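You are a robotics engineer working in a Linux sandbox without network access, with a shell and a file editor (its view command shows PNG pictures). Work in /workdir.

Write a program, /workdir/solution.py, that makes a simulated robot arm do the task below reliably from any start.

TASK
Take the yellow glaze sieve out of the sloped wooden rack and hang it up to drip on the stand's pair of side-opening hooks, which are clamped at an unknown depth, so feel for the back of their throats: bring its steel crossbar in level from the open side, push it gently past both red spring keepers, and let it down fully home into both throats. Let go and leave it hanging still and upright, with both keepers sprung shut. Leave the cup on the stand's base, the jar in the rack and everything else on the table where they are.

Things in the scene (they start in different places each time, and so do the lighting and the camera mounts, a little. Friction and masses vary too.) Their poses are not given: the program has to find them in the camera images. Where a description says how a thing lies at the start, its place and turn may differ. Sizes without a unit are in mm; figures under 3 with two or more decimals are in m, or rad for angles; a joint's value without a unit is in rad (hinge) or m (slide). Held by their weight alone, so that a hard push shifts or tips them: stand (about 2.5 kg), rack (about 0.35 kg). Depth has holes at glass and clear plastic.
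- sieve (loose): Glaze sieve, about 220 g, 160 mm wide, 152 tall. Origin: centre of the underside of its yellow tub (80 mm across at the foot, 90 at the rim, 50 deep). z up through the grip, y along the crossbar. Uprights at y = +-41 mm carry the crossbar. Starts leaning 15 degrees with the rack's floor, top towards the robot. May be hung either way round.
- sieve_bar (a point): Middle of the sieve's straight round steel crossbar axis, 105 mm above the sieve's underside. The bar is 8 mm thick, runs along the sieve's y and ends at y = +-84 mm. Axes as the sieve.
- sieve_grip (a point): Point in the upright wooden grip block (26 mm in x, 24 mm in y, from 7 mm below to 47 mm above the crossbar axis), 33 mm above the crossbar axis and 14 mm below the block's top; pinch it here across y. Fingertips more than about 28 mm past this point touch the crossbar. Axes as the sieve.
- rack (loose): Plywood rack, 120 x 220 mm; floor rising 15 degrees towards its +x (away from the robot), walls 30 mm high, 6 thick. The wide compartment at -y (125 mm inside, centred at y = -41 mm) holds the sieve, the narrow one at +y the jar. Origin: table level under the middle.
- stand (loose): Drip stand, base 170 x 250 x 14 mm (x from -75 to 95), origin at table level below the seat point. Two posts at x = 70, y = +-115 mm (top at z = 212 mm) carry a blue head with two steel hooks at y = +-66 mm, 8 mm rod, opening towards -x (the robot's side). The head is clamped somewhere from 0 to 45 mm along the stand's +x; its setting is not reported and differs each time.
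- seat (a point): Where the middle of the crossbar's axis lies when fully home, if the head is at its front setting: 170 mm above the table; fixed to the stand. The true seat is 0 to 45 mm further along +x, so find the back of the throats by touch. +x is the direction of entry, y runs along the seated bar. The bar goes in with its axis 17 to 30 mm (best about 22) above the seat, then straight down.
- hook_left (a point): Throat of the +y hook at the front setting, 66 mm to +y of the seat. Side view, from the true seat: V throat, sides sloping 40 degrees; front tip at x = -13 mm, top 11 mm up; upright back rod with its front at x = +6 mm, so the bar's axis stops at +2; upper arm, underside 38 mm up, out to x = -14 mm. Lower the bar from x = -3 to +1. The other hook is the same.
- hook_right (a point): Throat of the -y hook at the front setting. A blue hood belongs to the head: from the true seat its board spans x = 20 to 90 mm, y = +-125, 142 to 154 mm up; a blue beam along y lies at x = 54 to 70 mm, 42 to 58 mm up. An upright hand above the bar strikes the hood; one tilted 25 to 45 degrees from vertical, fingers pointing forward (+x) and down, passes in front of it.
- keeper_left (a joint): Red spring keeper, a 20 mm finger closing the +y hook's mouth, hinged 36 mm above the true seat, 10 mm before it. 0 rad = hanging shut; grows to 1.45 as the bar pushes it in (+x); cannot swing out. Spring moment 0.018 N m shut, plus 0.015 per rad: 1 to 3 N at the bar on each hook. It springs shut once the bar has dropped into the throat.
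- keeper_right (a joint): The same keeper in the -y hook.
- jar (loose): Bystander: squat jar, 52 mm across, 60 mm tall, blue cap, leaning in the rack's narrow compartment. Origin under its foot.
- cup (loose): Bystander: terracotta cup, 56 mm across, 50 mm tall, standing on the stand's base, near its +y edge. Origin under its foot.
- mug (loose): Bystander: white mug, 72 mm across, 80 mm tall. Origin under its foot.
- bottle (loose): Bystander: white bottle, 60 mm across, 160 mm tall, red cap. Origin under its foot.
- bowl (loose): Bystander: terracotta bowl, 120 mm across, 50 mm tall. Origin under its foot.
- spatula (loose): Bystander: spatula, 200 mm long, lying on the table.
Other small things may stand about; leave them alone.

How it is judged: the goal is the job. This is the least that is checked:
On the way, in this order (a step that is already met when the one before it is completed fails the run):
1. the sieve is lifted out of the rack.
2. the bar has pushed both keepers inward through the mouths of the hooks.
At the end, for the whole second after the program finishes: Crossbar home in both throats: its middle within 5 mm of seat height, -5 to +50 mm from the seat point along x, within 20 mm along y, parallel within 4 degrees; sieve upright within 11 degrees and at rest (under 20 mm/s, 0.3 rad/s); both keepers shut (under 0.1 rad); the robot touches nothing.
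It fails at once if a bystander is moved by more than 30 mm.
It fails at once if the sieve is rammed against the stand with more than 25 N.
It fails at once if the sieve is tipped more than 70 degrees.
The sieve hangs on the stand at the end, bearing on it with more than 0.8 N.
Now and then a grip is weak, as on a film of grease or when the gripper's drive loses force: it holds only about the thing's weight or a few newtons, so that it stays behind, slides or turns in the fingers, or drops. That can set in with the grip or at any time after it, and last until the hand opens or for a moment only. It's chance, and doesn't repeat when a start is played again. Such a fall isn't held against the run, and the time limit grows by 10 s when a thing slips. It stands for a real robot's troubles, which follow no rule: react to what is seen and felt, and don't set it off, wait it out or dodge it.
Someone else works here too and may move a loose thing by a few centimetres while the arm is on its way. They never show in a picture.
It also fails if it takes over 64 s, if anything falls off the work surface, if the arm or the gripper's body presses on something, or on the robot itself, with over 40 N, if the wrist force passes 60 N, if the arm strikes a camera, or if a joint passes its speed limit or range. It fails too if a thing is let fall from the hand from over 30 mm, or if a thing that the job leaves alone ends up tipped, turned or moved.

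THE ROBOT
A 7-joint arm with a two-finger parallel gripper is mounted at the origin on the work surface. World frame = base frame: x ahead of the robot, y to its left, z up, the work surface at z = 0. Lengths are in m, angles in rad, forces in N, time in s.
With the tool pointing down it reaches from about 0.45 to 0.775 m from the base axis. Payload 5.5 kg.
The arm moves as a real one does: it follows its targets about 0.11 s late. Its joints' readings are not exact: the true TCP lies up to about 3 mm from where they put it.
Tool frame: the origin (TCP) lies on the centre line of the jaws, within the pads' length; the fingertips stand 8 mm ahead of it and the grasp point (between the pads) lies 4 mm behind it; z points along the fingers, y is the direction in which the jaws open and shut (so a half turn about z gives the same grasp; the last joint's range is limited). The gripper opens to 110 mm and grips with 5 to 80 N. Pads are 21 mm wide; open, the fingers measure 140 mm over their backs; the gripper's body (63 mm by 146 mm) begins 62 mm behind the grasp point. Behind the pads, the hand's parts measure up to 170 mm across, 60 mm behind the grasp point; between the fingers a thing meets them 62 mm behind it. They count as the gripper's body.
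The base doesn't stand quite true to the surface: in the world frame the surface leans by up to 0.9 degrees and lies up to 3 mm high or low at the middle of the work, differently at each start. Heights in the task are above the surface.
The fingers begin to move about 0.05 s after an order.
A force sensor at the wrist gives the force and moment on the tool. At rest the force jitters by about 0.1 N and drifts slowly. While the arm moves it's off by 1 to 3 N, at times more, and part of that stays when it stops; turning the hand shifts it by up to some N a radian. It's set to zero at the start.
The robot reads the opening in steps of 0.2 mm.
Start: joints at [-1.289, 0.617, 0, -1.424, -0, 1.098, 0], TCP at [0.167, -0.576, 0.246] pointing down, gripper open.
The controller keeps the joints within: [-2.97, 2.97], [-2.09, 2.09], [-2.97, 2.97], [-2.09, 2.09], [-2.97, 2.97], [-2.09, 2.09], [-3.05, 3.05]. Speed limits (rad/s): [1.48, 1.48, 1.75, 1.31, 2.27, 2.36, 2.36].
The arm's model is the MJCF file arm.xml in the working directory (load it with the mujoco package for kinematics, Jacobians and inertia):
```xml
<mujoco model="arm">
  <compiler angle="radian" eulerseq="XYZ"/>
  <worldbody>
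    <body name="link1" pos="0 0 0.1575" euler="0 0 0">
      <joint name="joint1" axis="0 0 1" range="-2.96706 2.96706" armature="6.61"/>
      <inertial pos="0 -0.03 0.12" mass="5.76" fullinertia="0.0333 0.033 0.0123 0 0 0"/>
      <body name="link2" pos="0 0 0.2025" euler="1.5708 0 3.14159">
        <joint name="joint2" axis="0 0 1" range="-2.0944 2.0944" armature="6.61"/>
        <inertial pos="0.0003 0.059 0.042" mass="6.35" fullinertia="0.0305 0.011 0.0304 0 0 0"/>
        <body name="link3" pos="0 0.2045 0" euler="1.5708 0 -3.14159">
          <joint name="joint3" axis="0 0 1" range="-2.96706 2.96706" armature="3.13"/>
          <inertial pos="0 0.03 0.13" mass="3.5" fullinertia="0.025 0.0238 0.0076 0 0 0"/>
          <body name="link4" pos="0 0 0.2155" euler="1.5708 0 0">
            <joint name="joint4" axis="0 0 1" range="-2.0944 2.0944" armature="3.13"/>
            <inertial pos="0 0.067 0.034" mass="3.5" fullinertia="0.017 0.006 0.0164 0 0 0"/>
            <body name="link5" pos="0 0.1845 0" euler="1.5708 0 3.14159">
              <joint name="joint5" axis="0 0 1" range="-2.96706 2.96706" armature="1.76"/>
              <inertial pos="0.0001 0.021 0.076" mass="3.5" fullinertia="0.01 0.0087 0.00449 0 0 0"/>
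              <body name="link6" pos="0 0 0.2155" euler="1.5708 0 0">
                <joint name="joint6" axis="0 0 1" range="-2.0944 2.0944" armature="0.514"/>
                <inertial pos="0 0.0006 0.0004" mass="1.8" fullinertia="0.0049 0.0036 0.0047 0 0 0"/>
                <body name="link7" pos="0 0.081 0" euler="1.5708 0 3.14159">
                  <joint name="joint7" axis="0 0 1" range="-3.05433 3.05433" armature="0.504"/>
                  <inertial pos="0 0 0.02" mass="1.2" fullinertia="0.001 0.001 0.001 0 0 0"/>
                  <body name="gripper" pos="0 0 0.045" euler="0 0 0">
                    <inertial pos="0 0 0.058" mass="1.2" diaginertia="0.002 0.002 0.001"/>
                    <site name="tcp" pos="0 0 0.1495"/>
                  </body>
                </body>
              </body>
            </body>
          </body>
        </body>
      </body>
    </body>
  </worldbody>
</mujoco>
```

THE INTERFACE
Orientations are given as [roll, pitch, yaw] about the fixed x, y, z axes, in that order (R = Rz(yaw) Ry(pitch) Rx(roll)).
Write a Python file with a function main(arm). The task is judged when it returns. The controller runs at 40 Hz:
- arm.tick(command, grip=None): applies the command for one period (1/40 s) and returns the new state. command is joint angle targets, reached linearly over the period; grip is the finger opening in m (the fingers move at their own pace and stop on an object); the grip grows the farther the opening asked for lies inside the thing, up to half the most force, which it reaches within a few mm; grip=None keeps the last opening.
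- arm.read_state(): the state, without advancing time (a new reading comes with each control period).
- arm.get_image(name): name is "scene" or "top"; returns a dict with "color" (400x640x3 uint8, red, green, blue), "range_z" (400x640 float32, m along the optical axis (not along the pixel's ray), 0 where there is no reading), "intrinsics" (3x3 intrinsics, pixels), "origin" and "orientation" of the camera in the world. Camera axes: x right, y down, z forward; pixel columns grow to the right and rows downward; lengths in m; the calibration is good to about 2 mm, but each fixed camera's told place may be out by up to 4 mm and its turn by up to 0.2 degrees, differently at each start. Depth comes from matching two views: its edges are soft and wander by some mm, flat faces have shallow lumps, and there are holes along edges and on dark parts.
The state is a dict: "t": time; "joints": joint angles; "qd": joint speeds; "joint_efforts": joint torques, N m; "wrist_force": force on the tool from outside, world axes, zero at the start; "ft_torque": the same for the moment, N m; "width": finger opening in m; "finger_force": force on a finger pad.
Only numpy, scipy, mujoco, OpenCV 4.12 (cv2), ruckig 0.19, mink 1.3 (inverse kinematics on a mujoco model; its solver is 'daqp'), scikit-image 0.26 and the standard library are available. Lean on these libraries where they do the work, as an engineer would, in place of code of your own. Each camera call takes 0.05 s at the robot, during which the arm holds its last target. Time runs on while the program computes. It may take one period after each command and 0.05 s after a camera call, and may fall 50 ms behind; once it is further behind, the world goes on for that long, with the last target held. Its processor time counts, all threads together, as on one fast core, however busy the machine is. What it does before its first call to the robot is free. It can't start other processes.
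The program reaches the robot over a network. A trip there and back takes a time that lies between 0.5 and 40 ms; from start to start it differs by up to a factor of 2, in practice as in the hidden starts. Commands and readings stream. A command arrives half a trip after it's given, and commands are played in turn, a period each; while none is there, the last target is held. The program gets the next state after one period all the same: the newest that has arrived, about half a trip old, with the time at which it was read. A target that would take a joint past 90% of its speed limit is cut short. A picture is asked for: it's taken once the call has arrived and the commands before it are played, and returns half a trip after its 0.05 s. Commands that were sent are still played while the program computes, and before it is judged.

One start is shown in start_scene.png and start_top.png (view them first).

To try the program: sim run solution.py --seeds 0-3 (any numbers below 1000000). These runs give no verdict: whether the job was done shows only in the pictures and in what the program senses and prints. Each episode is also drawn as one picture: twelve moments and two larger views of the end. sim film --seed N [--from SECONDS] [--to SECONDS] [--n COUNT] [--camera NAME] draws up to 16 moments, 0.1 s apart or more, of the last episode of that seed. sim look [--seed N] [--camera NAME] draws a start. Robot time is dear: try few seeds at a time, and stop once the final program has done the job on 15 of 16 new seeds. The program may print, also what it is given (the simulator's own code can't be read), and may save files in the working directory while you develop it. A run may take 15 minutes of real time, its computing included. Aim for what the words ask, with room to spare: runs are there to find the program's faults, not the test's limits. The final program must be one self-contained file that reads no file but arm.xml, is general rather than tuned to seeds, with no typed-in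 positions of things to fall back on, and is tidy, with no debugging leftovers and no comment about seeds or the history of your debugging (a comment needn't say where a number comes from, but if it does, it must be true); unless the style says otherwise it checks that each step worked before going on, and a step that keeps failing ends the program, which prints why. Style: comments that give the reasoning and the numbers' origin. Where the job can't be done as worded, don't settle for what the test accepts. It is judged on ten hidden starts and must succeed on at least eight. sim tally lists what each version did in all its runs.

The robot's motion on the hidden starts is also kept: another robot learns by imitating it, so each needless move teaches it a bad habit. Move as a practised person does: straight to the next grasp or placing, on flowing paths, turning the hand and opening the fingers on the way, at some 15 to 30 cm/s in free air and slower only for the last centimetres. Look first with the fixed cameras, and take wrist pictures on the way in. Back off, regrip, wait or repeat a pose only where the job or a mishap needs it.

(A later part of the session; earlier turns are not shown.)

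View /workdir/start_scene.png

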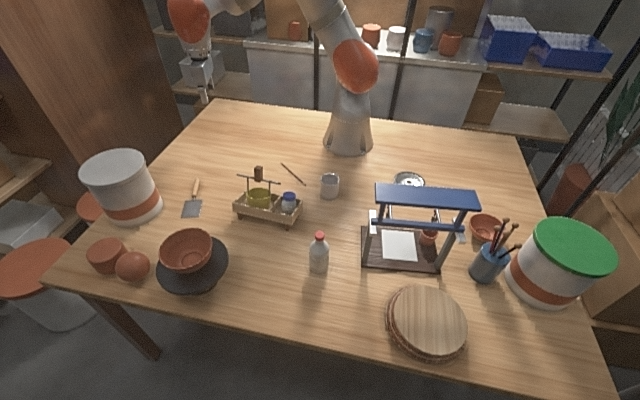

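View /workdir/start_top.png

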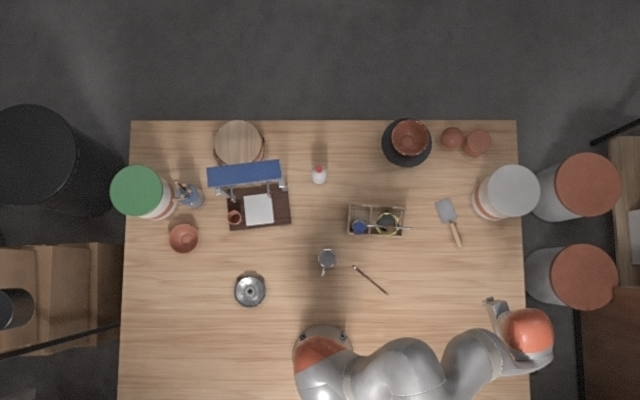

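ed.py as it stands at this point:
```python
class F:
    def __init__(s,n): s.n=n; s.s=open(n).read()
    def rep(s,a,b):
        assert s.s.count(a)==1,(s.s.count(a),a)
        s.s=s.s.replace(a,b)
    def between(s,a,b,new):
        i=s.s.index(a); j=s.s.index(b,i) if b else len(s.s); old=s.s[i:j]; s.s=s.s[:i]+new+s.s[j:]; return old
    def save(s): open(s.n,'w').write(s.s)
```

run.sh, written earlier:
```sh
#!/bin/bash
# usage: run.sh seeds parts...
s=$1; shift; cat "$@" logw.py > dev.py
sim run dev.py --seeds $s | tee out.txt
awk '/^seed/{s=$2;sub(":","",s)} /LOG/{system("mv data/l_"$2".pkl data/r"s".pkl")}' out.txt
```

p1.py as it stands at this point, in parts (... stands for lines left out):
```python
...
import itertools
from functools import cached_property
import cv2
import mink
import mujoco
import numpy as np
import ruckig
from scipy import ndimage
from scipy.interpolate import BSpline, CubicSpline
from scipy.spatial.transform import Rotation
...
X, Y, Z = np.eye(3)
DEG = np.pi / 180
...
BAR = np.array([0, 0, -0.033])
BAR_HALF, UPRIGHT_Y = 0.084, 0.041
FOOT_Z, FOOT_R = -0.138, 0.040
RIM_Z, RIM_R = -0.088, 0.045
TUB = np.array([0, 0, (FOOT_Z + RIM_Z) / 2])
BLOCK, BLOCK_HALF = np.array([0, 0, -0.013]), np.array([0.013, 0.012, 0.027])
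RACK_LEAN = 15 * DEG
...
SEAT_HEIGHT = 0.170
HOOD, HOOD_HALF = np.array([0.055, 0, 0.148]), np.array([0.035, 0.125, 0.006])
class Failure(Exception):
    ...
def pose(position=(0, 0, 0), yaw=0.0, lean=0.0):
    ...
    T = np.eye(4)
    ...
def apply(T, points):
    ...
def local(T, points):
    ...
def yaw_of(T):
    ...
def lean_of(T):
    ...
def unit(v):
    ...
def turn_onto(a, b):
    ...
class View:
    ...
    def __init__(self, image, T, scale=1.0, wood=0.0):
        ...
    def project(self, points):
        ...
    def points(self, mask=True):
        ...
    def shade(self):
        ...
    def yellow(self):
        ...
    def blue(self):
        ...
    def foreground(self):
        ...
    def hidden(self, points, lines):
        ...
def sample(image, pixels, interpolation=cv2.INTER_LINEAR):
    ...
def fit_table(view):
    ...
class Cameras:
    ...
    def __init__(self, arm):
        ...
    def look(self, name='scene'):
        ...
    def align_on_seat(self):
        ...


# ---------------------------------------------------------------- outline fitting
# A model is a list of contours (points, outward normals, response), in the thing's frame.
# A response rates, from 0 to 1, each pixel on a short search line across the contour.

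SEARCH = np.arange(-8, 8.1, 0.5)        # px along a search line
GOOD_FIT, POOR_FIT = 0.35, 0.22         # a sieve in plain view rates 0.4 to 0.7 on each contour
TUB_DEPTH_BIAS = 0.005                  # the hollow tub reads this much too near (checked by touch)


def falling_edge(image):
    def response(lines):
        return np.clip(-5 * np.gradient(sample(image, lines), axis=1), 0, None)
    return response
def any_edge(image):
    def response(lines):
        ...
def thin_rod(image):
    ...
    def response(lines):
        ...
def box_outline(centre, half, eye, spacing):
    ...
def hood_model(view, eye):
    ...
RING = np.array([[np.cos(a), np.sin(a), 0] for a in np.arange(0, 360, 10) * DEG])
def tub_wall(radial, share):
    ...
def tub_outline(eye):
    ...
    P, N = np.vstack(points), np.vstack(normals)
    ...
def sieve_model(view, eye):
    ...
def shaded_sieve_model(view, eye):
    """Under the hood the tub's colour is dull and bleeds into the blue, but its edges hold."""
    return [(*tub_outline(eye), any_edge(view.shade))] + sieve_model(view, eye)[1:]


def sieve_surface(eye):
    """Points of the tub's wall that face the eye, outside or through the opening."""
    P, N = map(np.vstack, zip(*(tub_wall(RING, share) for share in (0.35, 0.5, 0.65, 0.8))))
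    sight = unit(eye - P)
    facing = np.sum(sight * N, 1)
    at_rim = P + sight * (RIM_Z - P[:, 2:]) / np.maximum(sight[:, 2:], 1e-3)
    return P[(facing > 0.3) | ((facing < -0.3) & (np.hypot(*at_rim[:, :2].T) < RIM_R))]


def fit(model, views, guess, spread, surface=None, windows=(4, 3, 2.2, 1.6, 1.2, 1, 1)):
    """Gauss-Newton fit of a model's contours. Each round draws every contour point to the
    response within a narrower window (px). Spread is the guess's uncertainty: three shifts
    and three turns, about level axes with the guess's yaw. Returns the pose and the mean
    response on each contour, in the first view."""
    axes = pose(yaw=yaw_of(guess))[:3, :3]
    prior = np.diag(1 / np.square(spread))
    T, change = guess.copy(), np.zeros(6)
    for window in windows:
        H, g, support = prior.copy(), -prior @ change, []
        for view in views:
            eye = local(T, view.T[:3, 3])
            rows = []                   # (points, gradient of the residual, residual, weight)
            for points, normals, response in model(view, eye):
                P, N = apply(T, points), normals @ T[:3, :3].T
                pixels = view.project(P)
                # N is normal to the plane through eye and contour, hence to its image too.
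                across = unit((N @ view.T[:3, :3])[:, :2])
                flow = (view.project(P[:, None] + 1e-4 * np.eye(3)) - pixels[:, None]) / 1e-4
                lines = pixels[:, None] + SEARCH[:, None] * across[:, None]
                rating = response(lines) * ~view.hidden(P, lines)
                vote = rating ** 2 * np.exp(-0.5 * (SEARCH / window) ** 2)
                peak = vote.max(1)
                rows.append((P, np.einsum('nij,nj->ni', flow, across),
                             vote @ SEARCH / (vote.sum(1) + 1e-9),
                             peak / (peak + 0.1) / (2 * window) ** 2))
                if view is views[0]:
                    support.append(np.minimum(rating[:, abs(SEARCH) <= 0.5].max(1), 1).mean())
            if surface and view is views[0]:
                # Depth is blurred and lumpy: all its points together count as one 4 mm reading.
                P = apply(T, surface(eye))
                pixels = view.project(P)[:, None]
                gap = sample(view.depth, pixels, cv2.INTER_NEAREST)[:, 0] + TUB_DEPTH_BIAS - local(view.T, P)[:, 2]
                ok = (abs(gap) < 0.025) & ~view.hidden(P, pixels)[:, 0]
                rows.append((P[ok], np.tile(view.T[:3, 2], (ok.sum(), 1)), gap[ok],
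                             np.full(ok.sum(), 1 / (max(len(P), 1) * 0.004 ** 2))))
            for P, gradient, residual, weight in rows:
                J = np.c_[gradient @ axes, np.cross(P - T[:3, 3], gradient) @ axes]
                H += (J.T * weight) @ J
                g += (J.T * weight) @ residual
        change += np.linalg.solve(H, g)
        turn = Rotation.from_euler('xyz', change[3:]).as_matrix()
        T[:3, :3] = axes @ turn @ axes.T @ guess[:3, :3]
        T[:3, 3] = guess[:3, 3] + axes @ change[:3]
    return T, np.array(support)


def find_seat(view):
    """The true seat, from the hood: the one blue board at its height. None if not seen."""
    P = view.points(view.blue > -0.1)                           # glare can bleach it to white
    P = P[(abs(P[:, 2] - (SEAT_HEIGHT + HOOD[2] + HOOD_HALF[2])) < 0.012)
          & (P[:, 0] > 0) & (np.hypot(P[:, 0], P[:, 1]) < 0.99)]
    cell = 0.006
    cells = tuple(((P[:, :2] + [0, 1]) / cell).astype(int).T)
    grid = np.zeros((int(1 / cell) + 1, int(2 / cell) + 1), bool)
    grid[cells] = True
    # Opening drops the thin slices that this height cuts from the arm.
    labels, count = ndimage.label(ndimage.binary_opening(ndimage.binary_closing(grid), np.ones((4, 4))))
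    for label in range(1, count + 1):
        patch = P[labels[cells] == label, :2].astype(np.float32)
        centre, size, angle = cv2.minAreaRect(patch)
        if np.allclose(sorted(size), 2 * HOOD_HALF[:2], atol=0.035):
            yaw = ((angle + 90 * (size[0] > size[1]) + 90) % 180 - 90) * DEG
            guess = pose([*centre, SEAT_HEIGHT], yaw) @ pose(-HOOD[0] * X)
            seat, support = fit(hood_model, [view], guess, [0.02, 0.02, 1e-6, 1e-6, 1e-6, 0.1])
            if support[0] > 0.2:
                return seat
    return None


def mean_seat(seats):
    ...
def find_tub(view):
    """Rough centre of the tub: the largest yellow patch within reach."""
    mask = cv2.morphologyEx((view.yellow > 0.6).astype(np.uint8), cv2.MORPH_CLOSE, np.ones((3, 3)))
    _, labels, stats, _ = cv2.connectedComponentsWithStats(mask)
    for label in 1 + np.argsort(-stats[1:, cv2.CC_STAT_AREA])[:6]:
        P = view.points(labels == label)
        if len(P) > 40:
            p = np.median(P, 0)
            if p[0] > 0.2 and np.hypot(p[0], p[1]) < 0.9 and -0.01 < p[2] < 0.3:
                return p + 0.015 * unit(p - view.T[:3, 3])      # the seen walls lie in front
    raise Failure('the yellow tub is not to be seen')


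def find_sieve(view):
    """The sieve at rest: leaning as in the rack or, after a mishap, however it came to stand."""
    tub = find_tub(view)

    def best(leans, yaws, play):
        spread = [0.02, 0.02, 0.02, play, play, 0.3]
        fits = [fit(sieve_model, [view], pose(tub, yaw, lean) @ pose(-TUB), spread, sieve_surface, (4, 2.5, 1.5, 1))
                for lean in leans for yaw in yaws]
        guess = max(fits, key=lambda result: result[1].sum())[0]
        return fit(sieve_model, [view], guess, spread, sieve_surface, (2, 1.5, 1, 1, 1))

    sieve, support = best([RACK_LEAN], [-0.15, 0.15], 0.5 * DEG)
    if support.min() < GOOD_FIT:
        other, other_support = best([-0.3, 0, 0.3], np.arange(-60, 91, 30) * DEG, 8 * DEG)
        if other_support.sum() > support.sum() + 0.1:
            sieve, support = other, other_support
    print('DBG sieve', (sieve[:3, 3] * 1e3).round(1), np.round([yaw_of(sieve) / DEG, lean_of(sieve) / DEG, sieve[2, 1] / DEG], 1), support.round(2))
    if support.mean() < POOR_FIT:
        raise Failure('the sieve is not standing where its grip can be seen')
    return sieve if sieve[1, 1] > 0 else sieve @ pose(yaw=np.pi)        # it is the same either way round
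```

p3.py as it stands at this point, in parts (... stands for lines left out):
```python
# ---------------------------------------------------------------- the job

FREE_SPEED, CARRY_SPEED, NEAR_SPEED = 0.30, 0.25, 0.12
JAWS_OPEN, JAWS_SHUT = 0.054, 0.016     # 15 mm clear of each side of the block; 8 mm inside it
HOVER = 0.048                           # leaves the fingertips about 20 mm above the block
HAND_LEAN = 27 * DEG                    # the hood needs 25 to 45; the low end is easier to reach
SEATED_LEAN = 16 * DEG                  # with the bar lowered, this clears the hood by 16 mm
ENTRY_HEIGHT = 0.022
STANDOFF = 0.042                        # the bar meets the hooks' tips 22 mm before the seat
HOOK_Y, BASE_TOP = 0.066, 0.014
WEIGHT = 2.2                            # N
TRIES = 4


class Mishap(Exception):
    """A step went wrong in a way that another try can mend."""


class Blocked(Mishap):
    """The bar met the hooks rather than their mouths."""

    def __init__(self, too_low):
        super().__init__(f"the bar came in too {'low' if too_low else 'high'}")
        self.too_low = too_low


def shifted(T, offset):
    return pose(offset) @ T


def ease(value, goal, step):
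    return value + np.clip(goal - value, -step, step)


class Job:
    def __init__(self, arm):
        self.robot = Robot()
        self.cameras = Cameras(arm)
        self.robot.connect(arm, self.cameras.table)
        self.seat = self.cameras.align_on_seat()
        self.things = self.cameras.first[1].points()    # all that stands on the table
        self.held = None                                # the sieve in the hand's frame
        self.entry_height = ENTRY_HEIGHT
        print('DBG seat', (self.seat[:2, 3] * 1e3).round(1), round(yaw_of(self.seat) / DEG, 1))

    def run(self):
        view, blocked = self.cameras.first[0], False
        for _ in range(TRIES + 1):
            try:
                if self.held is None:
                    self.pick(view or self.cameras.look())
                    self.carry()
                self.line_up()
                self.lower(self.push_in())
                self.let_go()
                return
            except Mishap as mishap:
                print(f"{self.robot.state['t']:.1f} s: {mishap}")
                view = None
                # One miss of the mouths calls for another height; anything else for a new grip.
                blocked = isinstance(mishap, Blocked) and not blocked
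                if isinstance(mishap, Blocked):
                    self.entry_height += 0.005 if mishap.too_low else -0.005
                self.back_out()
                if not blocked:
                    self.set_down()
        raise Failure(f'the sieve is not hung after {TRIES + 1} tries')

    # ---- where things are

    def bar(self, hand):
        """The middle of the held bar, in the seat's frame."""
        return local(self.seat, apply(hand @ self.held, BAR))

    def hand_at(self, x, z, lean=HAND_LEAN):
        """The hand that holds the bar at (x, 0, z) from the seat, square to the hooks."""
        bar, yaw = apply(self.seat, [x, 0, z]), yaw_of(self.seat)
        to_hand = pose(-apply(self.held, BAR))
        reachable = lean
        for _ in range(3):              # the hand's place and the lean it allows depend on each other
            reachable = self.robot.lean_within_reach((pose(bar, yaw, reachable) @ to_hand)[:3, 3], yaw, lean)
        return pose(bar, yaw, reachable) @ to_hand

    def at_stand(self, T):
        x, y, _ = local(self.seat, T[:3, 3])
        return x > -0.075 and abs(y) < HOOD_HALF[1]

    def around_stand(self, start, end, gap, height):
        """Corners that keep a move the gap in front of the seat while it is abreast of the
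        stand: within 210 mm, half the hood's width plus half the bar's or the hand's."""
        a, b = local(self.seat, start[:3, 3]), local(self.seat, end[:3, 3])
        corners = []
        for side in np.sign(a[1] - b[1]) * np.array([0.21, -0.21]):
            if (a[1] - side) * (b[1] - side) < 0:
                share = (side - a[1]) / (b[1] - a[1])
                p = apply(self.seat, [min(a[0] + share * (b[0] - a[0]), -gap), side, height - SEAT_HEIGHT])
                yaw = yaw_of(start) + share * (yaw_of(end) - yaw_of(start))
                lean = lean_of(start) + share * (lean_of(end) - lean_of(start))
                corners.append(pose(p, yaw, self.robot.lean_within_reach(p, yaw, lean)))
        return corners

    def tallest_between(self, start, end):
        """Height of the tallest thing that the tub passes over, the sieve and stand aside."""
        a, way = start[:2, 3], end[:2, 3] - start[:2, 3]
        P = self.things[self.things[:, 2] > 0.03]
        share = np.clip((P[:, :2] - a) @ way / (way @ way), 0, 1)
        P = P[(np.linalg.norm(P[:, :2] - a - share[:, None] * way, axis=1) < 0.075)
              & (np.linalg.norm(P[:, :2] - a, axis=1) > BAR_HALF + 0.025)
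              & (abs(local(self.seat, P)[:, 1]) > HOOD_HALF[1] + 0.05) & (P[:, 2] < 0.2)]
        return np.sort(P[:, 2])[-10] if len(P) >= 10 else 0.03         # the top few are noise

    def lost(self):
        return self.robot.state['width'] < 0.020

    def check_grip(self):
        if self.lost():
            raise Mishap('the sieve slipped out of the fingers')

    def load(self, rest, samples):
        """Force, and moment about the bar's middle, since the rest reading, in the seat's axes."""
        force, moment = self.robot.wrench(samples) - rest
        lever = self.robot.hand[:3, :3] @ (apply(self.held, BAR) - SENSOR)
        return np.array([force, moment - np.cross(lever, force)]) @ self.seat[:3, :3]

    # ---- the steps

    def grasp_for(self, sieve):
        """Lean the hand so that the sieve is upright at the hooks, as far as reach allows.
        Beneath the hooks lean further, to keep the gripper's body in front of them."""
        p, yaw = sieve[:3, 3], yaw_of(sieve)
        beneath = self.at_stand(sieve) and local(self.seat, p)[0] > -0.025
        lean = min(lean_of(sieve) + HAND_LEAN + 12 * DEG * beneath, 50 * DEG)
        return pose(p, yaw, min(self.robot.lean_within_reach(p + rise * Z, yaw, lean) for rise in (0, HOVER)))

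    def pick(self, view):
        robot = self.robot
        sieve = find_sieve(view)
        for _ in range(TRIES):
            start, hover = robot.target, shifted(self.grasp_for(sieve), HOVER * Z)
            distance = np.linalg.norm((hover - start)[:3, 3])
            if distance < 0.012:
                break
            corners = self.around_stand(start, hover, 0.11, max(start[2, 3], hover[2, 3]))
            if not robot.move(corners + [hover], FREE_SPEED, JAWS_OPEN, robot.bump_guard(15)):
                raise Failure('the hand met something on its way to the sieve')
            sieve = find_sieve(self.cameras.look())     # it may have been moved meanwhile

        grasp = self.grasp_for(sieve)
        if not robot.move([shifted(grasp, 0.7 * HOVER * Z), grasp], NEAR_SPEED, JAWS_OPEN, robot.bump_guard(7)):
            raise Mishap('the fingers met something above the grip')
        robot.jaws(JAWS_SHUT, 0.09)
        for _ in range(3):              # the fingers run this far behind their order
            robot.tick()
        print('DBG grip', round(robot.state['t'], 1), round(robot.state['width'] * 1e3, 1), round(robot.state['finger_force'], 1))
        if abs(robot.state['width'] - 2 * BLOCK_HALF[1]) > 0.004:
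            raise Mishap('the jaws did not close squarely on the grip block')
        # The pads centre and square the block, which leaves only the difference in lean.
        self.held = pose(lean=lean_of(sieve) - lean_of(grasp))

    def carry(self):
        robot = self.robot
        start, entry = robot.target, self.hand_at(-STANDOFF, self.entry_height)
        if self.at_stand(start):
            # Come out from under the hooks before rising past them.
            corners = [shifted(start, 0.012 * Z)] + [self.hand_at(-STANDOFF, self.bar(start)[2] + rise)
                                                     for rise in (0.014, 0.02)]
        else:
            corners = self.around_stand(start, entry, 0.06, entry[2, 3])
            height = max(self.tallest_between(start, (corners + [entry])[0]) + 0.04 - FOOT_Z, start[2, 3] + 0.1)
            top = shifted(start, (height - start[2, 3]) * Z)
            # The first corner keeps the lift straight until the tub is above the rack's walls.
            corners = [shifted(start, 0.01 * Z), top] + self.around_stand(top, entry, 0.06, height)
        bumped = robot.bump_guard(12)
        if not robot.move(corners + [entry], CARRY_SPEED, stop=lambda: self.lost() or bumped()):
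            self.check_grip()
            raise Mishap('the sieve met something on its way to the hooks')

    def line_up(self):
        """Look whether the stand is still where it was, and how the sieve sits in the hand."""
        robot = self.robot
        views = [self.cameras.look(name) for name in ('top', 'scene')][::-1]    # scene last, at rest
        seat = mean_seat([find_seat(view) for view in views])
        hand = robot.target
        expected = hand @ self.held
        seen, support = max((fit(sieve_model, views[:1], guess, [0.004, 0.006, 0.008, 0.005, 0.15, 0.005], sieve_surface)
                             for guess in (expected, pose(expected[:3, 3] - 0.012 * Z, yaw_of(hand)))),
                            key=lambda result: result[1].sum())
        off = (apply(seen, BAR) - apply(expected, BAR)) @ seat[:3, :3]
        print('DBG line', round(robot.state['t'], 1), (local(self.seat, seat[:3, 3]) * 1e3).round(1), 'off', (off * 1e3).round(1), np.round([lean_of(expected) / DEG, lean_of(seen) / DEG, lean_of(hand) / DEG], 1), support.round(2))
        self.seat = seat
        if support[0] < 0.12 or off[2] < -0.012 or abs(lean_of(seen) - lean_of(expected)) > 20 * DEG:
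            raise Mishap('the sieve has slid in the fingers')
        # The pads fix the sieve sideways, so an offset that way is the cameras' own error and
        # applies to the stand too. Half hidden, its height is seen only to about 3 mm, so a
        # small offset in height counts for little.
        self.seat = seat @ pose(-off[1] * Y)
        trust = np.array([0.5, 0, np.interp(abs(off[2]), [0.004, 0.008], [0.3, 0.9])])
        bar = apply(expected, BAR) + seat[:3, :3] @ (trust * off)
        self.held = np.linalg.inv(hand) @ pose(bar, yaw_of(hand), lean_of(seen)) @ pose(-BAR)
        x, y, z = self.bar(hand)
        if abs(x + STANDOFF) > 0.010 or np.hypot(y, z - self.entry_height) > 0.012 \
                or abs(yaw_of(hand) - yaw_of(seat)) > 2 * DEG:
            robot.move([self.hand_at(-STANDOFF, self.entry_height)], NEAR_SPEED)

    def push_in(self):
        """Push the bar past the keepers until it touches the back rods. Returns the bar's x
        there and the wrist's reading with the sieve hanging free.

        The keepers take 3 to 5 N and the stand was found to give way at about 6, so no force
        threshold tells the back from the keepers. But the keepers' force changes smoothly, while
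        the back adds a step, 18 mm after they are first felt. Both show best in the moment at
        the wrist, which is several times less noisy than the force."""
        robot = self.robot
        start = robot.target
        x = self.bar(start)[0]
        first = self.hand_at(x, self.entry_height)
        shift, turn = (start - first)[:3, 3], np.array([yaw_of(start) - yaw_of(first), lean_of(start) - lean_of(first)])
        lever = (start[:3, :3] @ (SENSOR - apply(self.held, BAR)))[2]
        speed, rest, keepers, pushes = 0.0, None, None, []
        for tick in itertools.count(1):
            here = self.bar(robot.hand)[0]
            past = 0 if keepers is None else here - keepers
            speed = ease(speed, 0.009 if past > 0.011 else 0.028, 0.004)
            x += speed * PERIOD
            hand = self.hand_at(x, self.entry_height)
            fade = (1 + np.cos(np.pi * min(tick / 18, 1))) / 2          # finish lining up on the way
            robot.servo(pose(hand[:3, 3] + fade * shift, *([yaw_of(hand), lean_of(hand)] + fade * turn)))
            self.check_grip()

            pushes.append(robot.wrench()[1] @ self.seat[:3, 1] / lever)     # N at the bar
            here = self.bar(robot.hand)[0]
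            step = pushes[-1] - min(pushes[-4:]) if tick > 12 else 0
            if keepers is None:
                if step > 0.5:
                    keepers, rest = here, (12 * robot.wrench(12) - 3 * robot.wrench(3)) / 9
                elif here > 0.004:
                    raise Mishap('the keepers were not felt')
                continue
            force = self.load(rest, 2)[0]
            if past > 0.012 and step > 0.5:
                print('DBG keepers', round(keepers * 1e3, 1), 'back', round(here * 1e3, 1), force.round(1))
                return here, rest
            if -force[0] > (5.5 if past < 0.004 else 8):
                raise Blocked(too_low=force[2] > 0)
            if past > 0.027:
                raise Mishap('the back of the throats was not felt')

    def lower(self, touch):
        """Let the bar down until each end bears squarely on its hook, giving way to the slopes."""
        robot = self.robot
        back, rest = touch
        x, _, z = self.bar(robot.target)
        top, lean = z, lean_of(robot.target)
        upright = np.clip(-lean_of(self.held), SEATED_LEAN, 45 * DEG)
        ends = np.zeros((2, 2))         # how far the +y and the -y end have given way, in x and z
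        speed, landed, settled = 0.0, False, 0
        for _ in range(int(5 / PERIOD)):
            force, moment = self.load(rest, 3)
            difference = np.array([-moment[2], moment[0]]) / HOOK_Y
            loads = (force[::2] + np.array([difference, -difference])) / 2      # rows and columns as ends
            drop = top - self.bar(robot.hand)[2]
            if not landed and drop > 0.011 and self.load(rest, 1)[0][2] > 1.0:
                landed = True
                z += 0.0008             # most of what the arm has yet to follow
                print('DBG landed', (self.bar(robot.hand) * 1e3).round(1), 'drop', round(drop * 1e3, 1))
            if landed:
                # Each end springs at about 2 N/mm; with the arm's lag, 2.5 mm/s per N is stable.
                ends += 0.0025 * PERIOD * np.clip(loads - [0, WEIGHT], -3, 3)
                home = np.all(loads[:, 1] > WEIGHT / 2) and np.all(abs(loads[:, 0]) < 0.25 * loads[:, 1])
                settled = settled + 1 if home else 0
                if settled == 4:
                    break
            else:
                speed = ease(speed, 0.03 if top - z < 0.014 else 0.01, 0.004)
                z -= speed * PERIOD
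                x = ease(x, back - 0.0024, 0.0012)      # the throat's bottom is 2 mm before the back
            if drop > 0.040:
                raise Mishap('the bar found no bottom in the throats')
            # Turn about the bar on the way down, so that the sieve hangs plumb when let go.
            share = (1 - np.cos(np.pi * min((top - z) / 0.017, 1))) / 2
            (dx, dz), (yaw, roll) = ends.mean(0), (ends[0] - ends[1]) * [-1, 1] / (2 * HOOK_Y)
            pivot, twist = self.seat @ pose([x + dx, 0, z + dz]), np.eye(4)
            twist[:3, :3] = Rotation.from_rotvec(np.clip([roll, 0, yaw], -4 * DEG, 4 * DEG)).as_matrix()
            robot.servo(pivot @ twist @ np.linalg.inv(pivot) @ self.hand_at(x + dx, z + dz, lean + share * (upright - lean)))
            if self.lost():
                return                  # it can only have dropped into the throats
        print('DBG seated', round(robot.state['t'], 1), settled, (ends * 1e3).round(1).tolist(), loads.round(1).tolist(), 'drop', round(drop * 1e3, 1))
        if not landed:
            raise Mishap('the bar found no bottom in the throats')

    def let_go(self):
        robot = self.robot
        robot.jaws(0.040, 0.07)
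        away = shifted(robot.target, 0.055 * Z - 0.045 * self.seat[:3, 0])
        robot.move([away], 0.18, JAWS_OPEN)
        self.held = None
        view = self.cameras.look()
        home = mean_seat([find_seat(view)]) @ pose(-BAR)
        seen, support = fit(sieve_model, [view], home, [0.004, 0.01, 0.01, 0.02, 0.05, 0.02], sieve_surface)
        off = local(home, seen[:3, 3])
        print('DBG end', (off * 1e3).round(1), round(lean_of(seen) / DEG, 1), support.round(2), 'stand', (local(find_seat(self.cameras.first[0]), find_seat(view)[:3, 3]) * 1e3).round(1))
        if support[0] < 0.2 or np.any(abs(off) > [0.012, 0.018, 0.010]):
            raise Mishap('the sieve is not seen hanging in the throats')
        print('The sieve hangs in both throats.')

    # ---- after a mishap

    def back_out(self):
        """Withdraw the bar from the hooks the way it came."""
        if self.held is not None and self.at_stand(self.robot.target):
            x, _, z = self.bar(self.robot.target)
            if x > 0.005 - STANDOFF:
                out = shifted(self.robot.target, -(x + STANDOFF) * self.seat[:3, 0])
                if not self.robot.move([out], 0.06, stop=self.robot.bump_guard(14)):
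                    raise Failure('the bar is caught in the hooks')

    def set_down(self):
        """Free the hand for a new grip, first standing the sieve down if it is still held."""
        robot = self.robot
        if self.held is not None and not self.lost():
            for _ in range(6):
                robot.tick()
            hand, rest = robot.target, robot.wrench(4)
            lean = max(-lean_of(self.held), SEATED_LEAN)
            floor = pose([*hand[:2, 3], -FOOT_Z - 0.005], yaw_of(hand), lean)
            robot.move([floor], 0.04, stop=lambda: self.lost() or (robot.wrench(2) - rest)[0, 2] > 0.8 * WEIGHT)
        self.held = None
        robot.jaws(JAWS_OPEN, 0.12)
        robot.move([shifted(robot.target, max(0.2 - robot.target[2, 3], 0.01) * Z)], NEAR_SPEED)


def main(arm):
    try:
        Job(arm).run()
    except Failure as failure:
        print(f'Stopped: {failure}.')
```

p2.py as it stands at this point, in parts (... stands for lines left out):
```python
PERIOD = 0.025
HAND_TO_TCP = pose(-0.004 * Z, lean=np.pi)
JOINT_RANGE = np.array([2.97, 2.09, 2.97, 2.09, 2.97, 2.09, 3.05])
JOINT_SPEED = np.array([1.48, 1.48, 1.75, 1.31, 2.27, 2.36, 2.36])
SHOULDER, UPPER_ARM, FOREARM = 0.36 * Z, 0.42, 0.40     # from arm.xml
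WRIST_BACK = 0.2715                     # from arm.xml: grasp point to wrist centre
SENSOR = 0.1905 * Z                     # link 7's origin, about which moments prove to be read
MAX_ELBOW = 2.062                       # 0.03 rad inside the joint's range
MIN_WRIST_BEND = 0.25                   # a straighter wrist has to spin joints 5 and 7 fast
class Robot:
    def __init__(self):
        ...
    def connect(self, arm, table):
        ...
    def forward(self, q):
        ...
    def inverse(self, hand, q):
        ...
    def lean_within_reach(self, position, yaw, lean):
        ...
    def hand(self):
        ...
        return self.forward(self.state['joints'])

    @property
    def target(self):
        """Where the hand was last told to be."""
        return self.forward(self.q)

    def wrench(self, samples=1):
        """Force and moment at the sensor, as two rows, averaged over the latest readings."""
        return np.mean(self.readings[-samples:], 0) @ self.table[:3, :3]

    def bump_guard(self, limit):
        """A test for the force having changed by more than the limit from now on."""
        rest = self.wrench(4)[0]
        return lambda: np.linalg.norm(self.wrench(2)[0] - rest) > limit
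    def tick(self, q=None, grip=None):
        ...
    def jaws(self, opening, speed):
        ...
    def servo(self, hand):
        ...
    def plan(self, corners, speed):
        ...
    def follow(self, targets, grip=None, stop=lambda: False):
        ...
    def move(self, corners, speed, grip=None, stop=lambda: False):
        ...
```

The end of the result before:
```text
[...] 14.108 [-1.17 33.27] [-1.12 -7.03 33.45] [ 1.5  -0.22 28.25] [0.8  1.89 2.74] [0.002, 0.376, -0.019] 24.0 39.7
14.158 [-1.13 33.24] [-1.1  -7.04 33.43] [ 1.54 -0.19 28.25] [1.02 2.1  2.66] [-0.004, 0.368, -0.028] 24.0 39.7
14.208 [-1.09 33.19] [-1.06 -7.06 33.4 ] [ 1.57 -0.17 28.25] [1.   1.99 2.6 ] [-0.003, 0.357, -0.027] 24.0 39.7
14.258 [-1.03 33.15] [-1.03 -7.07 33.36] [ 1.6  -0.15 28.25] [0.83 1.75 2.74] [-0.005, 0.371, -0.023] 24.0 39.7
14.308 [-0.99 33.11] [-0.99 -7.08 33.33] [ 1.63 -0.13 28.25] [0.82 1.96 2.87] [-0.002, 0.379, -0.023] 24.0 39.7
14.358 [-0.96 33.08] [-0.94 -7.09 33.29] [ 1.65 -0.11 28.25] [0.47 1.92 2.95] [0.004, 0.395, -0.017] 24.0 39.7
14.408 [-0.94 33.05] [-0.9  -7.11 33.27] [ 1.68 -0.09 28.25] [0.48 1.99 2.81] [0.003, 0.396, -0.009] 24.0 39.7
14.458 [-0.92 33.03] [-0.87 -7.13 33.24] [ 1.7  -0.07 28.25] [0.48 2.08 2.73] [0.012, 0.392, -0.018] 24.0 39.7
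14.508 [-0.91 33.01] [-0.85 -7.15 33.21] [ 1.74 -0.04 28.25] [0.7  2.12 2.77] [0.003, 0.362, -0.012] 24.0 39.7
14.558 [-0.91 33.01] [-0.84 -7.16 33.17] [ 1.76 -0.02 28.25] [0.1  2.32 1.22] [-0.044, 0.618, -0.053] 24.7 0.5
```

```bash
cd /workdir; python - <<'E'
from ed import F
f=F('p1.py')
f.rep("return [(*tub_outline(eye), any_edge(view.shade))] + sieve_model(view, eye)[1:]","return sieve_model(view, eye) + [(*tub_outline(eye), any_edge(view.shade))]")
f.rep("TUB_DEPTH_BIAS = 0.005 ","TUB_DEPTH_BIAS = 0.003 ")
f.rep("view.yellow > 0.6","view.yellow > 0.5")
f.between('def find_sieve',None,'''def find_sieve(view, tub, floor=None):
    """The sieve at rest about the given tub: upright on a floor of known height, else leaning
    as in the rack or, after a mishap, however it came to stand."""
    def best(model, leans, yaws, play):
        spread = [0.02, 0.02, 0.02 if floor is None else 0.001, play, play, 0.3]
        fits = [fit(model, view, pose(tub, yaw, lean) @ pose(-TUB), spread, sieve_surface, (4, 3, 2, 1.5, 1))
                for lean in leans for yaw in yaws]
        guess = max(fits, key=lambda result: result[1].sum())[0]
        return fit(model, view, guess, spread, sieve_surface, (2, 1.5, 1, 1, 1))

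    if floor is not None:
        tub = np.r_[tub[:2], floor + TUB[2] - FOOT_Z]
        sieve, support = best(shaded_sieve_model, [0], [-0.45, -0.15, 0.15, 0.45], 0.5 * DEG)
    else:
        sieve, support = best(sieve_model, [RACK_LEAN], [-0.15, 0.15], 0.5 * DEG)
        if support.min() < GOOD_FIT or apply(sieve, FOOT_Z * Z)[2] < FOOT_R * np.sin(RACK_LEAN):
            other, other_support = best(sieve_model, [-0.3, 0, 0.3], np.arange(-60, 91, 30) * DEG, 5 * DEG)
            if other_support.sum() > support.sum() + 0.1:
                sieve, support = other, other_support
    print('DBG sieve', (sieve[:3, 3] * 1e3).round(1), np.round([yaw_of(sieve) / DEG, lean_of(sieve) / DEG, sieve[2, 1] / DEG], 1), support.round(2))
    if support.mean() < POOR_FIT:
        raise Failure('the sieve is not standing where its grip can be seen')
    return sieve if sieve[1, 1] > 0 else sieve @ pose(yaw=np.pi)        # it is the same either way round
''')
f.rep("0.35, 0.22","0.35, 0.18")
f.between('def fit(model','def find_seat','''def fit(model, view, guess, spread, surface=None, windows=(4, 3, 2.2, 1.6, 1.2, 1, 1)):
    """Gauss-Newton fit of a model's contours. Each round draws every contour point to the
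    response within a narrower window (px). Spread is the guess's uncertainty: three shifts
    and three turns, about level axes with the guess's yaw. Returns the pose and its support:
    the mean response on each contour."""
    axes = pose(yaw=yaw_of(guess))[:3, :3]
    prior = np.diag(1 / np.square(spread))
    T, change = guess.copy(), np.zeros(6)
    for window in windows:
        eye = local(T, view.T[:3, 3])
        rows, support = [], []          # a row: points, gradient of the residual, residual, weight
        for points, normals, response in model(view, eye):
            P, N = apply(T, points), normals @ T[:3, :3].T
            pixels = view.project(P)
            # N is normal to the plane through eye and contour, hence to the contour's image too.
            across = unit((N @ view.T[:3, :3])[:, :2])
            flow = (view.project(P[:, None] + 1e-4 * np.eye(3)) - pixels[:, None]) / 1e-4
            lines = pixels[:, None] + SEARCH[:, None] * across[:, None]
            rating = response(lines) * ~view.hidden(P, lines)
            vote = rating ** 2 * np.exp(-0.5 * (SEARCH / window) ** 2)
            peak = vote.max(1)
            rows.append((P, np.einsum('nij,nj->ni', flow, across), vote @ SEARCH / (vote.sum(1) + 1e-9),
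                         peak / (peak + 0.1) / (2 * window) ** 2))
            support.append(np.minimum(rating[:, abs(SEARCH) <= 0.5].max(1), 1).mean())
        if surface:
            # Depth is blurred and lumpy: all its points together count as one 4 mm reading.
            P = apply(T, surface(eye))
            pixels = view.project(P)[:, None]
            depth = sample(view.depth, pixels, cv2.INTER_NEAREST)[:, 0] + TUB_DEPTH_BIAS
            gap = depth - local(view.T, P)[:, 2]
            ok = (abs(gap) < 0.04) & ~view.hidden(P, pixels)[:, 0]
            rows.append((P, np.tile(view.T[:3, 2], (len(P), 1)), gap, ok / (len(P) * 0.004 ** 2)))
        P, gradient, residual, weight = map(np.concatenate, zip(*rows))
        J = np.c_[gradient @ axes, np.cross(P - T[:3, 3], gradient) @ axes]
        change += np.linalg.solve(prior + (J.T * weight) @ J, (J.T * weight) @ residual - prior @ change)
        T[:3, :3] = axes @ Rotation.from_euler('xyz', change[3:]).as_matrix() @ axes.T @ guess[:3, :3]
        T[:3, 3] = guess[:3, 3] + axes @ change[:3]
    return T, np.array(support)


''')
f.rep("fit(hood_model, [view], guess, [0.02, 0.02, 1e-6, 1e-6, 1e-6, 0.1])","fit(hood_model, view, guess, [0.02, 0.02, FIXED, FIXED, FIXED, 0.1])")
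f.rep("GOOD_FIT, POOR_FIT =","FIXED = 1e-6                            # the spread of a coordinate that is not to be fitted\nGOOD_FIT, POOR_FIT =")
f.rep("return P[(facing > 0.3) |","return P[(facing >= min(0.3, facing.max())) |")
f.save()

f=F('p3.py')
f.rep("ENTRY_HEIGHT = 0.022\n","ENTRY_HEIGHT = 0.021                    # the keepers stiffen quickly above 22 mm\n")
f.between("\n    def __init__(self, too_low)","\n\ndef shifted","")
f.between("    def run(self):","    # ---- where things are",'''    def run(self):
        view, blocked = self.cameras.first[0], False
        for _ in range(TRIES):
            try:
                if self.held is None:
                    self.pick(view)
                    self.carry()
                sag = self.line_up()
                self.lower(*self.push_in())
                self.let_go()
            except Mishap as mishap:
                print(f"{self.robot.state['t']:.1f} s: {mishap}")
                self.back_out()
                # One miss of the mouths calls for another height; anything else for a new grip.
                blocked = isinstance(mishap, Blocked) and not blocked and not self.lost()
                if blocked:
                    self.entry_height += 0.006 if sag > 0 else -0.004
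                    continue
                self.entry_height = ENTRY_HEIGHT
                self.set_down()
            view = self.cameras.look()
            if self.hangs(view):
                print('The sieve hangs in both throats.')
                return
        raise Failure(f'the sieve is not hung after {TRIES} tries')

''')
f.rep("TRIES = 4","TRIES = 5")
f.rep("p = apply(self.seat, [min(a[0] + share * (b[0] - a[0]), -gap), side, height - SEAT_HEIGHT])",
"x = np.clip(a[0] + share * (b[0] - a[0]), -gap - 0.05, -gap)     # nor too near the base\n                p = apply(self.seat, [x, side, height - SEAT_HEIGHT])")
f.rep("    def lost(self):",'''    def locate(self, view):
        """The sieve, standing somewhere to be picked up."""
        tub = find_tub(view)
        if not self.at_stand(pose(tub)):
            return find_sieve(view, tub)
        if tub[2] > 0.07:               # 39 mm when it stands on the base, 90 when it hangs
            raise Failure('the sieve is on the hooks but not seen to be home, and the keepers hold it in')
        return find_sieve(view, tub, BASE_TOP)

    def hangs(self, view):
        home = mean_seat([find_seat(view)]) @ pose(-BAR)
        seen, support = fit(shaded_sieve_model, view, home, [0.004, 0.01, 0.01, 0.02, 0.05, 0.02], sieve_surface)
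        off = local(home, seen[:3, 3])
        print('DBG end', (off * 1e3).round(1), round(lean_of(seen) / DEG, 1), support.round(2), round(tub_match(view, seen), 2), 'stand', (local(find_seat(self.cameras.first[0]), find_seat(view)[:3, 3]) * 1e3).round(1))
        return tub_match(view, seen) > 0.4 and np.all(abs(off) < [0.012, 0.018, 0.010])

    def lost(self):''')
f.rep("sieve = find_sieve(view)\n","sieve = self.locate(view)\n")
f.rep("            sieve = find_sieve(self.cameras.look())     # it may have been moved meanwhile\n",
"""            view = self.cameras.look()  # sieve or stand may have been moved meanwhile
            sieve, self.seat = self.locate(view), mean_seat([find_seat(view), self.seat])
""")
f.between("    def line_up(self):","    def lower(self",'''    def line_up(self):
        """Look whether the stand is still where it was, and the sieve where it was gripped.
        Returns how far the sieve seems to have sunk in the fingers."""
        robot = self.robot
        top, scene = self.cameras.look('top'), self.cameras.look()      # by the second the arm is still
        seat = mean_seat([find_seat(scene), find_seat(top)])
        hand = robot.target
        expected = hand @ self.held
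        seen, support = fit(shaded_sieve_model, scene, expected, [0.002, 0.006, 0.008, FIXED, 0.1, FIXED], sieve_surface)
        off = (seen - expected)[:3, 3] @ seat[:3, :3]
        print('DBG line', round(robot.state['t'], 1), (local(self.seat, seat[:3, 3]) * 1e3).round(1), 'off', (off * 1e3).round(1), np.round([lean_of(expected) / DEG, lean_of(seen) / DEG, lean_of(hand) / DEG], 1), support.round(2), round(tub_match(scene, seen), 2))
        self.seat = seat
        # Half hidden by the hood, the sieve's height shows only to some 5 mm: enough to tell a
        # slip, but worse than the height known from the grasp, which therefore stands.
        if tub_match(scene, seen) < 0.3 or off[2] < -0.011 or abs(lean_of(seen) - lean_of(expected)) > 12 * DEG:
            raise Mishap('the sieve has slid or turned in the fingers')
        # The pads fix it sideways, so an offset that way is the camera's and holds for the stand too.
        self.seat = seat @ pose(-0.85 * off[1] * Y)
        x, y, _ = self.bar(hand)
        if x > 0.008 - STANDOFF or x < -0.015 - STANDOFF or abs(y) > 0.012 or abs(yaw_of(hand) - yaw_of(seat)) > 2 * DEG:
            robot.move([self.hand_at(-STANDOFF, self.entry_height)], NEAR_SPEED)
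        return -off[2]

    def push_in(self):
        """Push the bar past the keepers until it touches the back rods. Returns the bar's x
        there and the wrist's reading with the sieve hanging free.

        The keepers take 3 to 5 N and the stand was found to give way at 5 to 6, so no force
        threshold tells the back from the keepers. But the keepers' force changes smoothly, while
        the back adds a step, about 18 mm after they are first felt. Both show best in the moment
        at the wrist, which is several times less noisy than the force."""
        robot = self.robot
        start = robot.target
        x, z = self.bar(start)[0], self.entry_height
        first = self.hand_at(x, z)
        shift = (start - first)[:3, 3]
        turn = np.array([yaw_of(start) - yaw_of(first), lean_of(start) - lean_of(first)])
        lever = (start[:3, :3] @ (SENSOR - apply(self.held, BAR)))[2]
        speed, here, past, keepers, pushes = 0.0, x, 0.0, None, []
        work, skew = 0.0, None
        for tick in itertools.count(1):
            speed = ease(speed, 0.009 if past > 0.009 else 0.028, 0.004)
            x += speed * PERIOD
            hand = self.hand_at(x, z)
            fade = (1 + np.cos(np.pi * min(tick / 18, 1))) / 2          # finish lining up on the way
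            robot.servo(pose(hand[:3, 3] + fade * shift, *([yaw_of(hand), lean_of(hand)] + fade * turn)))
            self.check_grip()

            before, here = here, self.bar(robot.hand)[0]
            pushes.append(robot.wrench()[1] @ self.seat[:3, 1] / lever)     # N at the bar
            stepped = tick > 14 and pushes[-1] - min(pushes[-4:]) > 0.5
            if keepers is None:
                if stepped:
                    keepers, rest = here, robot.wrench(10, age=3)
                elif here > 0:
                    raise Mishap('the keepers were not felt')
                continue

            past, force = here - keepers, self.load(rest, 3)[0]
            if stepped and past > 0.013:
                print('DBG keepers', round(keepers * 1e3, 1), 'back', round(here * 1e3, 1), force.round(1), 'skew', round(skew / DEG, 2), 'z', round(z * 1e3, 1), 'peak', round(max(pushes) - pushes[14], 1))
                return here, rest
            # Swinging keepers press the bar down; a hook met head-on pushes it back or up.
            if -force[0] > (5.5 if past < 0.003 else 8) or force[2] > (1.5 if past < 0.011 else 0):
                raise Blocked('the bar missed the mouths of the hooks')
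            if past > 0.025:
                raise Mishap('the back of the throats was not felt')
            if -force[0] > 4.5 and past < 0.011:        # lower down, the keepers open more easily
                z = ease(z, self.entry_height - 0.004, 0.0003)

            # The block can sit a degree or two askew in the pads. One end of the bar then leads,
            # by the extra work it has done on its keeper over a keeper's force.
            if skew is None:
                work += (robot.wrench() - rest)[1, 2] / HOOK_Y * (here - before)
                if past > 0.008:
                    lead = np.clip(work / max(-force[0] / 2, 1), -0.007, 0.007)
                    skew = self.skew + lead / (2 * HOOK_Y)
                    keepers += abs(lead) / 2
            else:
                self.skew = ease(self.skew, skew, 0.1 * DEG)

''')
f.rep("def lower(self, touch):","def lower(self, back, rest):");f.rep("        back, rest = touch\n","")
f.rep("bar, yaw = apply(self.seat, [x, 0, z]), yaw_of(self.seat)\n","bar, yaw = apply(self.seat, [x, 0, z]), yaw_of(self.seat) + self.skew\n")
f.rep("        self.entry_height = ENTRY_HEIGHT\n        print","        self.skew = 0.0                                 # the hand's yaw that squares the held bar\n        self.entry_height = ENTRY_HEIGHT\n        print")
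f.rep("self.held = pose(lean=lean_of(sieve) - lean_of(grasp))","self.held, self.skew = pose(lean=lean_of(sieve) - lean_of(grasp)), 0.0")
f.rep('''                # Each end springs at about 2 N/mm; with the arm's lag, 2.5 mm/s per N is stable.
                ends += 0.0025 * PERIOD * np.clip(loads - [0, WEIGHT], -3, 3)
''','''                # m/s per N; less in z, where the contact is stiffer and the arm's lag makes it ring.
                ends += np.clip(loads - [0, WEIGHT], -3, 3) * [0.0025, 0.0013] * PERIOD
''')
f.rep("settled == 4","settled == 3")
f.between("    def let_go(self):","    # ---- after a mishap",'''    def let_go(self):
        """Open, and draw the fingers back along themselves, clear of block and hood."""
        robot = self.robot
        robot.jaws(0.036, 0.07)
        self.held = None
        robot.move([shifted(robot.target, 0.055 * Z - 0.035 * self.seat[:3, 0])], 0.18, JAWS_OPEN)

''')
f.between("    def set_down(self):","\n\ndef main",'''    def set_down(self):
        """Free the hand for a new grip, first standing the sieve down if it is still held."""
        robot = self.robot
        if self.held is not None and not self.lost():
            hand = robot.target
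            floor = BASE_TOP if self.at_stand(hand) else 0.0
            lean = max(-lean_of(self.held), SEATED_LEAN)
            for _ in range(8):          # a steady reading, to feel the weight come off
                robot.tick()
            rest = robot.wrench(4)
            # It may hang up to 25 mm low in the fingers. From there on creep: the floor is rigid.
            for gap, speed in ((0.027, 0.08), (-0.006, 0.008)):
                if not robot.move([pose([*hand[:2, 3], floor + gap - FOOT_Z], yaw_of(hand), lean)], speed,
                                  stop=lambda: self.lost() or (robot.wrench(2) - rest)[0, 2] > 0.85 * WEIGHT):
                    break
        self.held = None
        robot.jaws(JAWS_OPEN, 0.15)
        hand = robot.target
        robot.move([shifted(hand, np.clip(0.21 - hand[2, 3], 0.01, HOVER) * Z)], NEAR_SPEED)
''')
f.save()
f=F('p1.py')
f.rep('def find_seat(view):','''def tub_match(view, sieve):
    """The share of the tub's unhidden wall that shows yellow at the depth this pose predicts."""
    P = apply(sieve, sieve_surface(local(sieve, view.T[:3, 3])))
    pixels = view.project(P)[:, None]
    gap = sample(view.depth, pixels, cv2.INTER_NEAREST) - local(view.T, P)[:, 2:]
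    shown = ~view.hidden(P, pixels)
    return np.sum(shown & (abs(gap) < 0.025) & (sample(view.yellow, pixels) > 0.2)) / max(shown.sum(), 10)


def find_seat(view):''');f.save()
f=F('p2.py')
f.rep('''samples=1):
        """Force and moment at the sensor, as two rows, averaged over the latest readings."""
        return np.mean(self.readings[-samples:], 0)''','''samples=1, age=0):
        """Force and moment at the sensor, as two rows: a mean of readings ending age ticks ago."""
        return np.mean(self.readings[-samples - age:][:samples], 0)''');f.save()
E
bash run.sh 1-6 p1.py p2.py p3.py | grep -v -E "drawn|LOG|printed"
```

```text
seed 1: ran (15.43 s, 0.12 s of it while the program computed)
  peaks (forces smoothed over 0.04 s; joint_speed as a share of its limit): {'wrist_N': 5.48, 'joint_speed': 0.63}
    DBG seat [ 602.3 -272.9] 10.5
    DBG sieve [550.7 269.9 161.6] [-5.  15.1 -0. ] [0.47 0.58 0.68]
    DBG sieve [550.5 270.  161.5] [-5.1 15.1  0. ] [0.47 0.62 0.68]
    DBG grip 5.8 24.0 39.7
    DBG line 9.4 [ 0.3 -0.   0. ] off [-0.3  8.3 -2.3] [-0.  -0.4 27. ] [0.35 0.19 0.27 0.25] 0.96
    DBG keepers -14.0 back 4.1 [-3.1  0.1 -2.6] skew 1.51 z 21.0 peak 4.3
    DBG landed [1.6 0.  1.6] drop 19.4
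    DBG seated 13.0 3 [[-0.5, -0.4], [-0.1, -0.4]] [[-0.2, 1.5], [-0.0, 1.4]] drop 19.7
    DBG end [1.1 1.  0.6] -0.7 [0.45 0.3  0.02 0.33] 0.92 stand [-0.1  0.1 -0. ]
    The sieve hangs in both throats.
seed 2: ran (14.8 s, 0.12 s of it while the program computed)
  peaks (forces smoothed over 0.04 s; joint_speed as a share of its limit): {'wrist_N': 6.45, 'joint_speed': 0.67}
    DBG seat [535.5 176.3] -9.9
    DBG sieve [ 560.8 -258.7  161.6] [-5.8 15.1  0. ] [0.66 0.63 0.58]
    DBG sieve [ 562.  -257.8  162.6] [-5.8 15.  -0. ] [0.65 0.63 0.55]
    DBG grip 4.6 24.2 39.1
    DBG line 8.0 [ 1.6 -0.2  0. ] off [ 0.5 -1.5 -3.9] [ 0. -3. 27.] [0.34 0.17 0.31 0.39] 0.96
    DBG keepers -14.9 back 3.4 [-3.  -0.  -3.2] skew 1.39 z 21.0 peak 5.1
    DBG landed [ 0.9 -0.  -0.6] drop 21.6
    DBG seated 12.4 3 [[-0.3, -0.1], [0.0, -1.5]] [[0.0, 2.3], [0.3, 1.4]] drop 22.5
    DBG end [0.9 2.1 1.7] -1.1 [0.6  0.38 0.02 0.44] 0.96 stand [ 0.8  0.  -0. ]
    The sieve hangs in both throats.
seed 3: ran (15.5 s, 0.12 s of it while the program computed)
  peaks (forces smoothed over 0.04 s; joint_speed as a share of its limit): {'wrist_N': 9.46, 'joint_speed': 0.59}
    DBG seat [ 580.5 -216.3] 1.9
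    DBG sieve [495.6 206.5 161.6] [-1.3 15.2  0.1] [0.44 0.61 0.55]
    DBG sieve [494.5 206.6 161.5] [-2.8 15.2  0.1] [0.46 0.63 0.55]
    DBG grip 5.3 24.2 39.3
    DBG line 7.8 [ 1.  -0.5  0. ] off [-1.3  2.4  0.4] [14.6 12.4 27. ] [0.25 0.08 0.14 0.34] 0.81
    DBG keepers -13.2 back 4.5 [-3.5  0.1 -2.5] skew 0.37 z 20.7 peak 4.9
    DBG landed [ 2.1  0.  -0.4] drop 21.1
    DBG seated 13.1 3 [[1.4, -2.5], [0.5, -0.4]] [[-0.1, 2.0], [0.0, 2.2]] drop 22.6
    DBG end [-0.5  1.5  1. ] -1.0 [0.42 0.31 0.   0.37] 0.98 stand [-0.1 -0.2  0. ]
    The sieve hangs in both throats.
seed 4: ran (13.72 s, 0.12 s of it while the program computed)
  peaks (forces smoothed over 0.04 s; joint_speed as a share of its limit): {'wrist_N': 5.72, 'joint_speed': 0.6}
    DBG seat [539.6 255.4] 10.7
    DBG sieve [ 532.  -289.4  162.3] [11.1 15.2 -0.1] [0.58 0.52 0.6 ]
    DBG sieve [ 532.5 -289.   162.4] [10.7 15.2 -0.1] [0.61 0.44 0.58]
    DBG grip 4.1 23.8 39.8
    DBG line 7.2 [ 0.7 -0.3  0. ] off [-0.2 -0.1 -2.5] [ 0.  -2.7 27. ] [0.12 0.06 0.03 0.25] 0.87
    DBG keepers -10.5 back 8.0 [-2.9 -0.5 -2.3] skew 0.04 z 21.0 peak 4.9
    DBG landed [ 5.5 -0.   0.4] drop 20.6
    DBG seated 11.3 3 [[-0.2, 0.0], [0.5, -1.0]] [[0.0, 1.9], [-0.2, 2.4]] drop 21.1
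    DBG end [-1.4 -0.9  4.5] 0.3 [0.31 0.19 0.   0.35] 0.92 stand [ 0.7 -0.2 -0. ]
    The sieve hangs in both throats.
seed 5: ran (14.82 s, 0.09 s of it while the program computed)
  peaks (forces smoothed over 0.04 s; joint_speed as a share of its limit): {'wrist_N': 7.09, 'joint_speed': 0.61}
    DBG seat [ 522.9 -205.9] -4.8
    DBG sieve [540.4 261.4 160.5] [-10.9  15.2   0.1] [0.45 0.53 0.57]
    DBG sieve [539.2 261.5 159.4] [-10.9  15.2   0.1] [0.45 0.56 0.58]
    DBG grip 5.4 23.8 40.0
    DBG line 8.4 [-0.2  0.7  0. ] off [ 0.2  0.4 -6.9] [ 0. -1. 27.] [0.18 0.1  0.11 0.29] 0.74
    DBG keepers -13.0 back 5.1 [-3.2 -0.  -2.8] skew -0.3 z 21.0 peak 5.4
    DBG landed [ 2.6  0.1 -1.6] drop 22.6
    DBG seated 12.4 3 [[-0.1, -0.5], [0.1, 0.1]] [[0.2, 1.9], [-0.1, 1.2]] drop 22.9
    DBG end [0.9 2.2 1.2] -0.3 [0.33 0.16 0.   0.3 ] 0.88 stand [0.2 0.2 0. ]
    The sieve hangs in both throats.
seed 6: ran (14.11 s, 0.07 s of it while the program computed)
  peaks (forces smoothed over 0.04 s; joint_speed as a share of its limit): {'wrist_N': 7.33, 'joint_speed': 0.6}
    DBG seat [542.3 266.6] -2.7
    DBG sieve [ 607.  -327.   162.2] [-8.2 15.  -0. ] [0.54 0.59 0.4 ]
    DBG sieve [ 605.7 -328.4  159.4] [-8.  15.1 -0. ] [0.53 0.55 0.45]
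    DBG grip 4.2 23.8 39.9
    DBG line 7.5 [-0.3 -0.2  0. ] off [-0.1 -2.8 -1.3] [ 0.  -1.2 27. ] [0.33 0.07 0.12 0.32] 0.94
    DBG keepers -10.7 back 7.6 [-3.7  0.2 -3. ] skew -0.31 z 21.0 peak 6.1
    DBG landed [ 5.1 -0.1 -1.4] drop 22.4
    DBG seated 11.7 3 [[-0.1, -0.1], [-0.1, -0.8]] [[0.0, 1.4], [-0.2, 2.9]] drop 22.9
    DBG end [0.5 0.5 3.4] 0.5 [0.52 0.22 0.01 0.36] 0.96 stand [-0.8  0.2  0. ]
    The sieve hangs in both throats.
6 run
```

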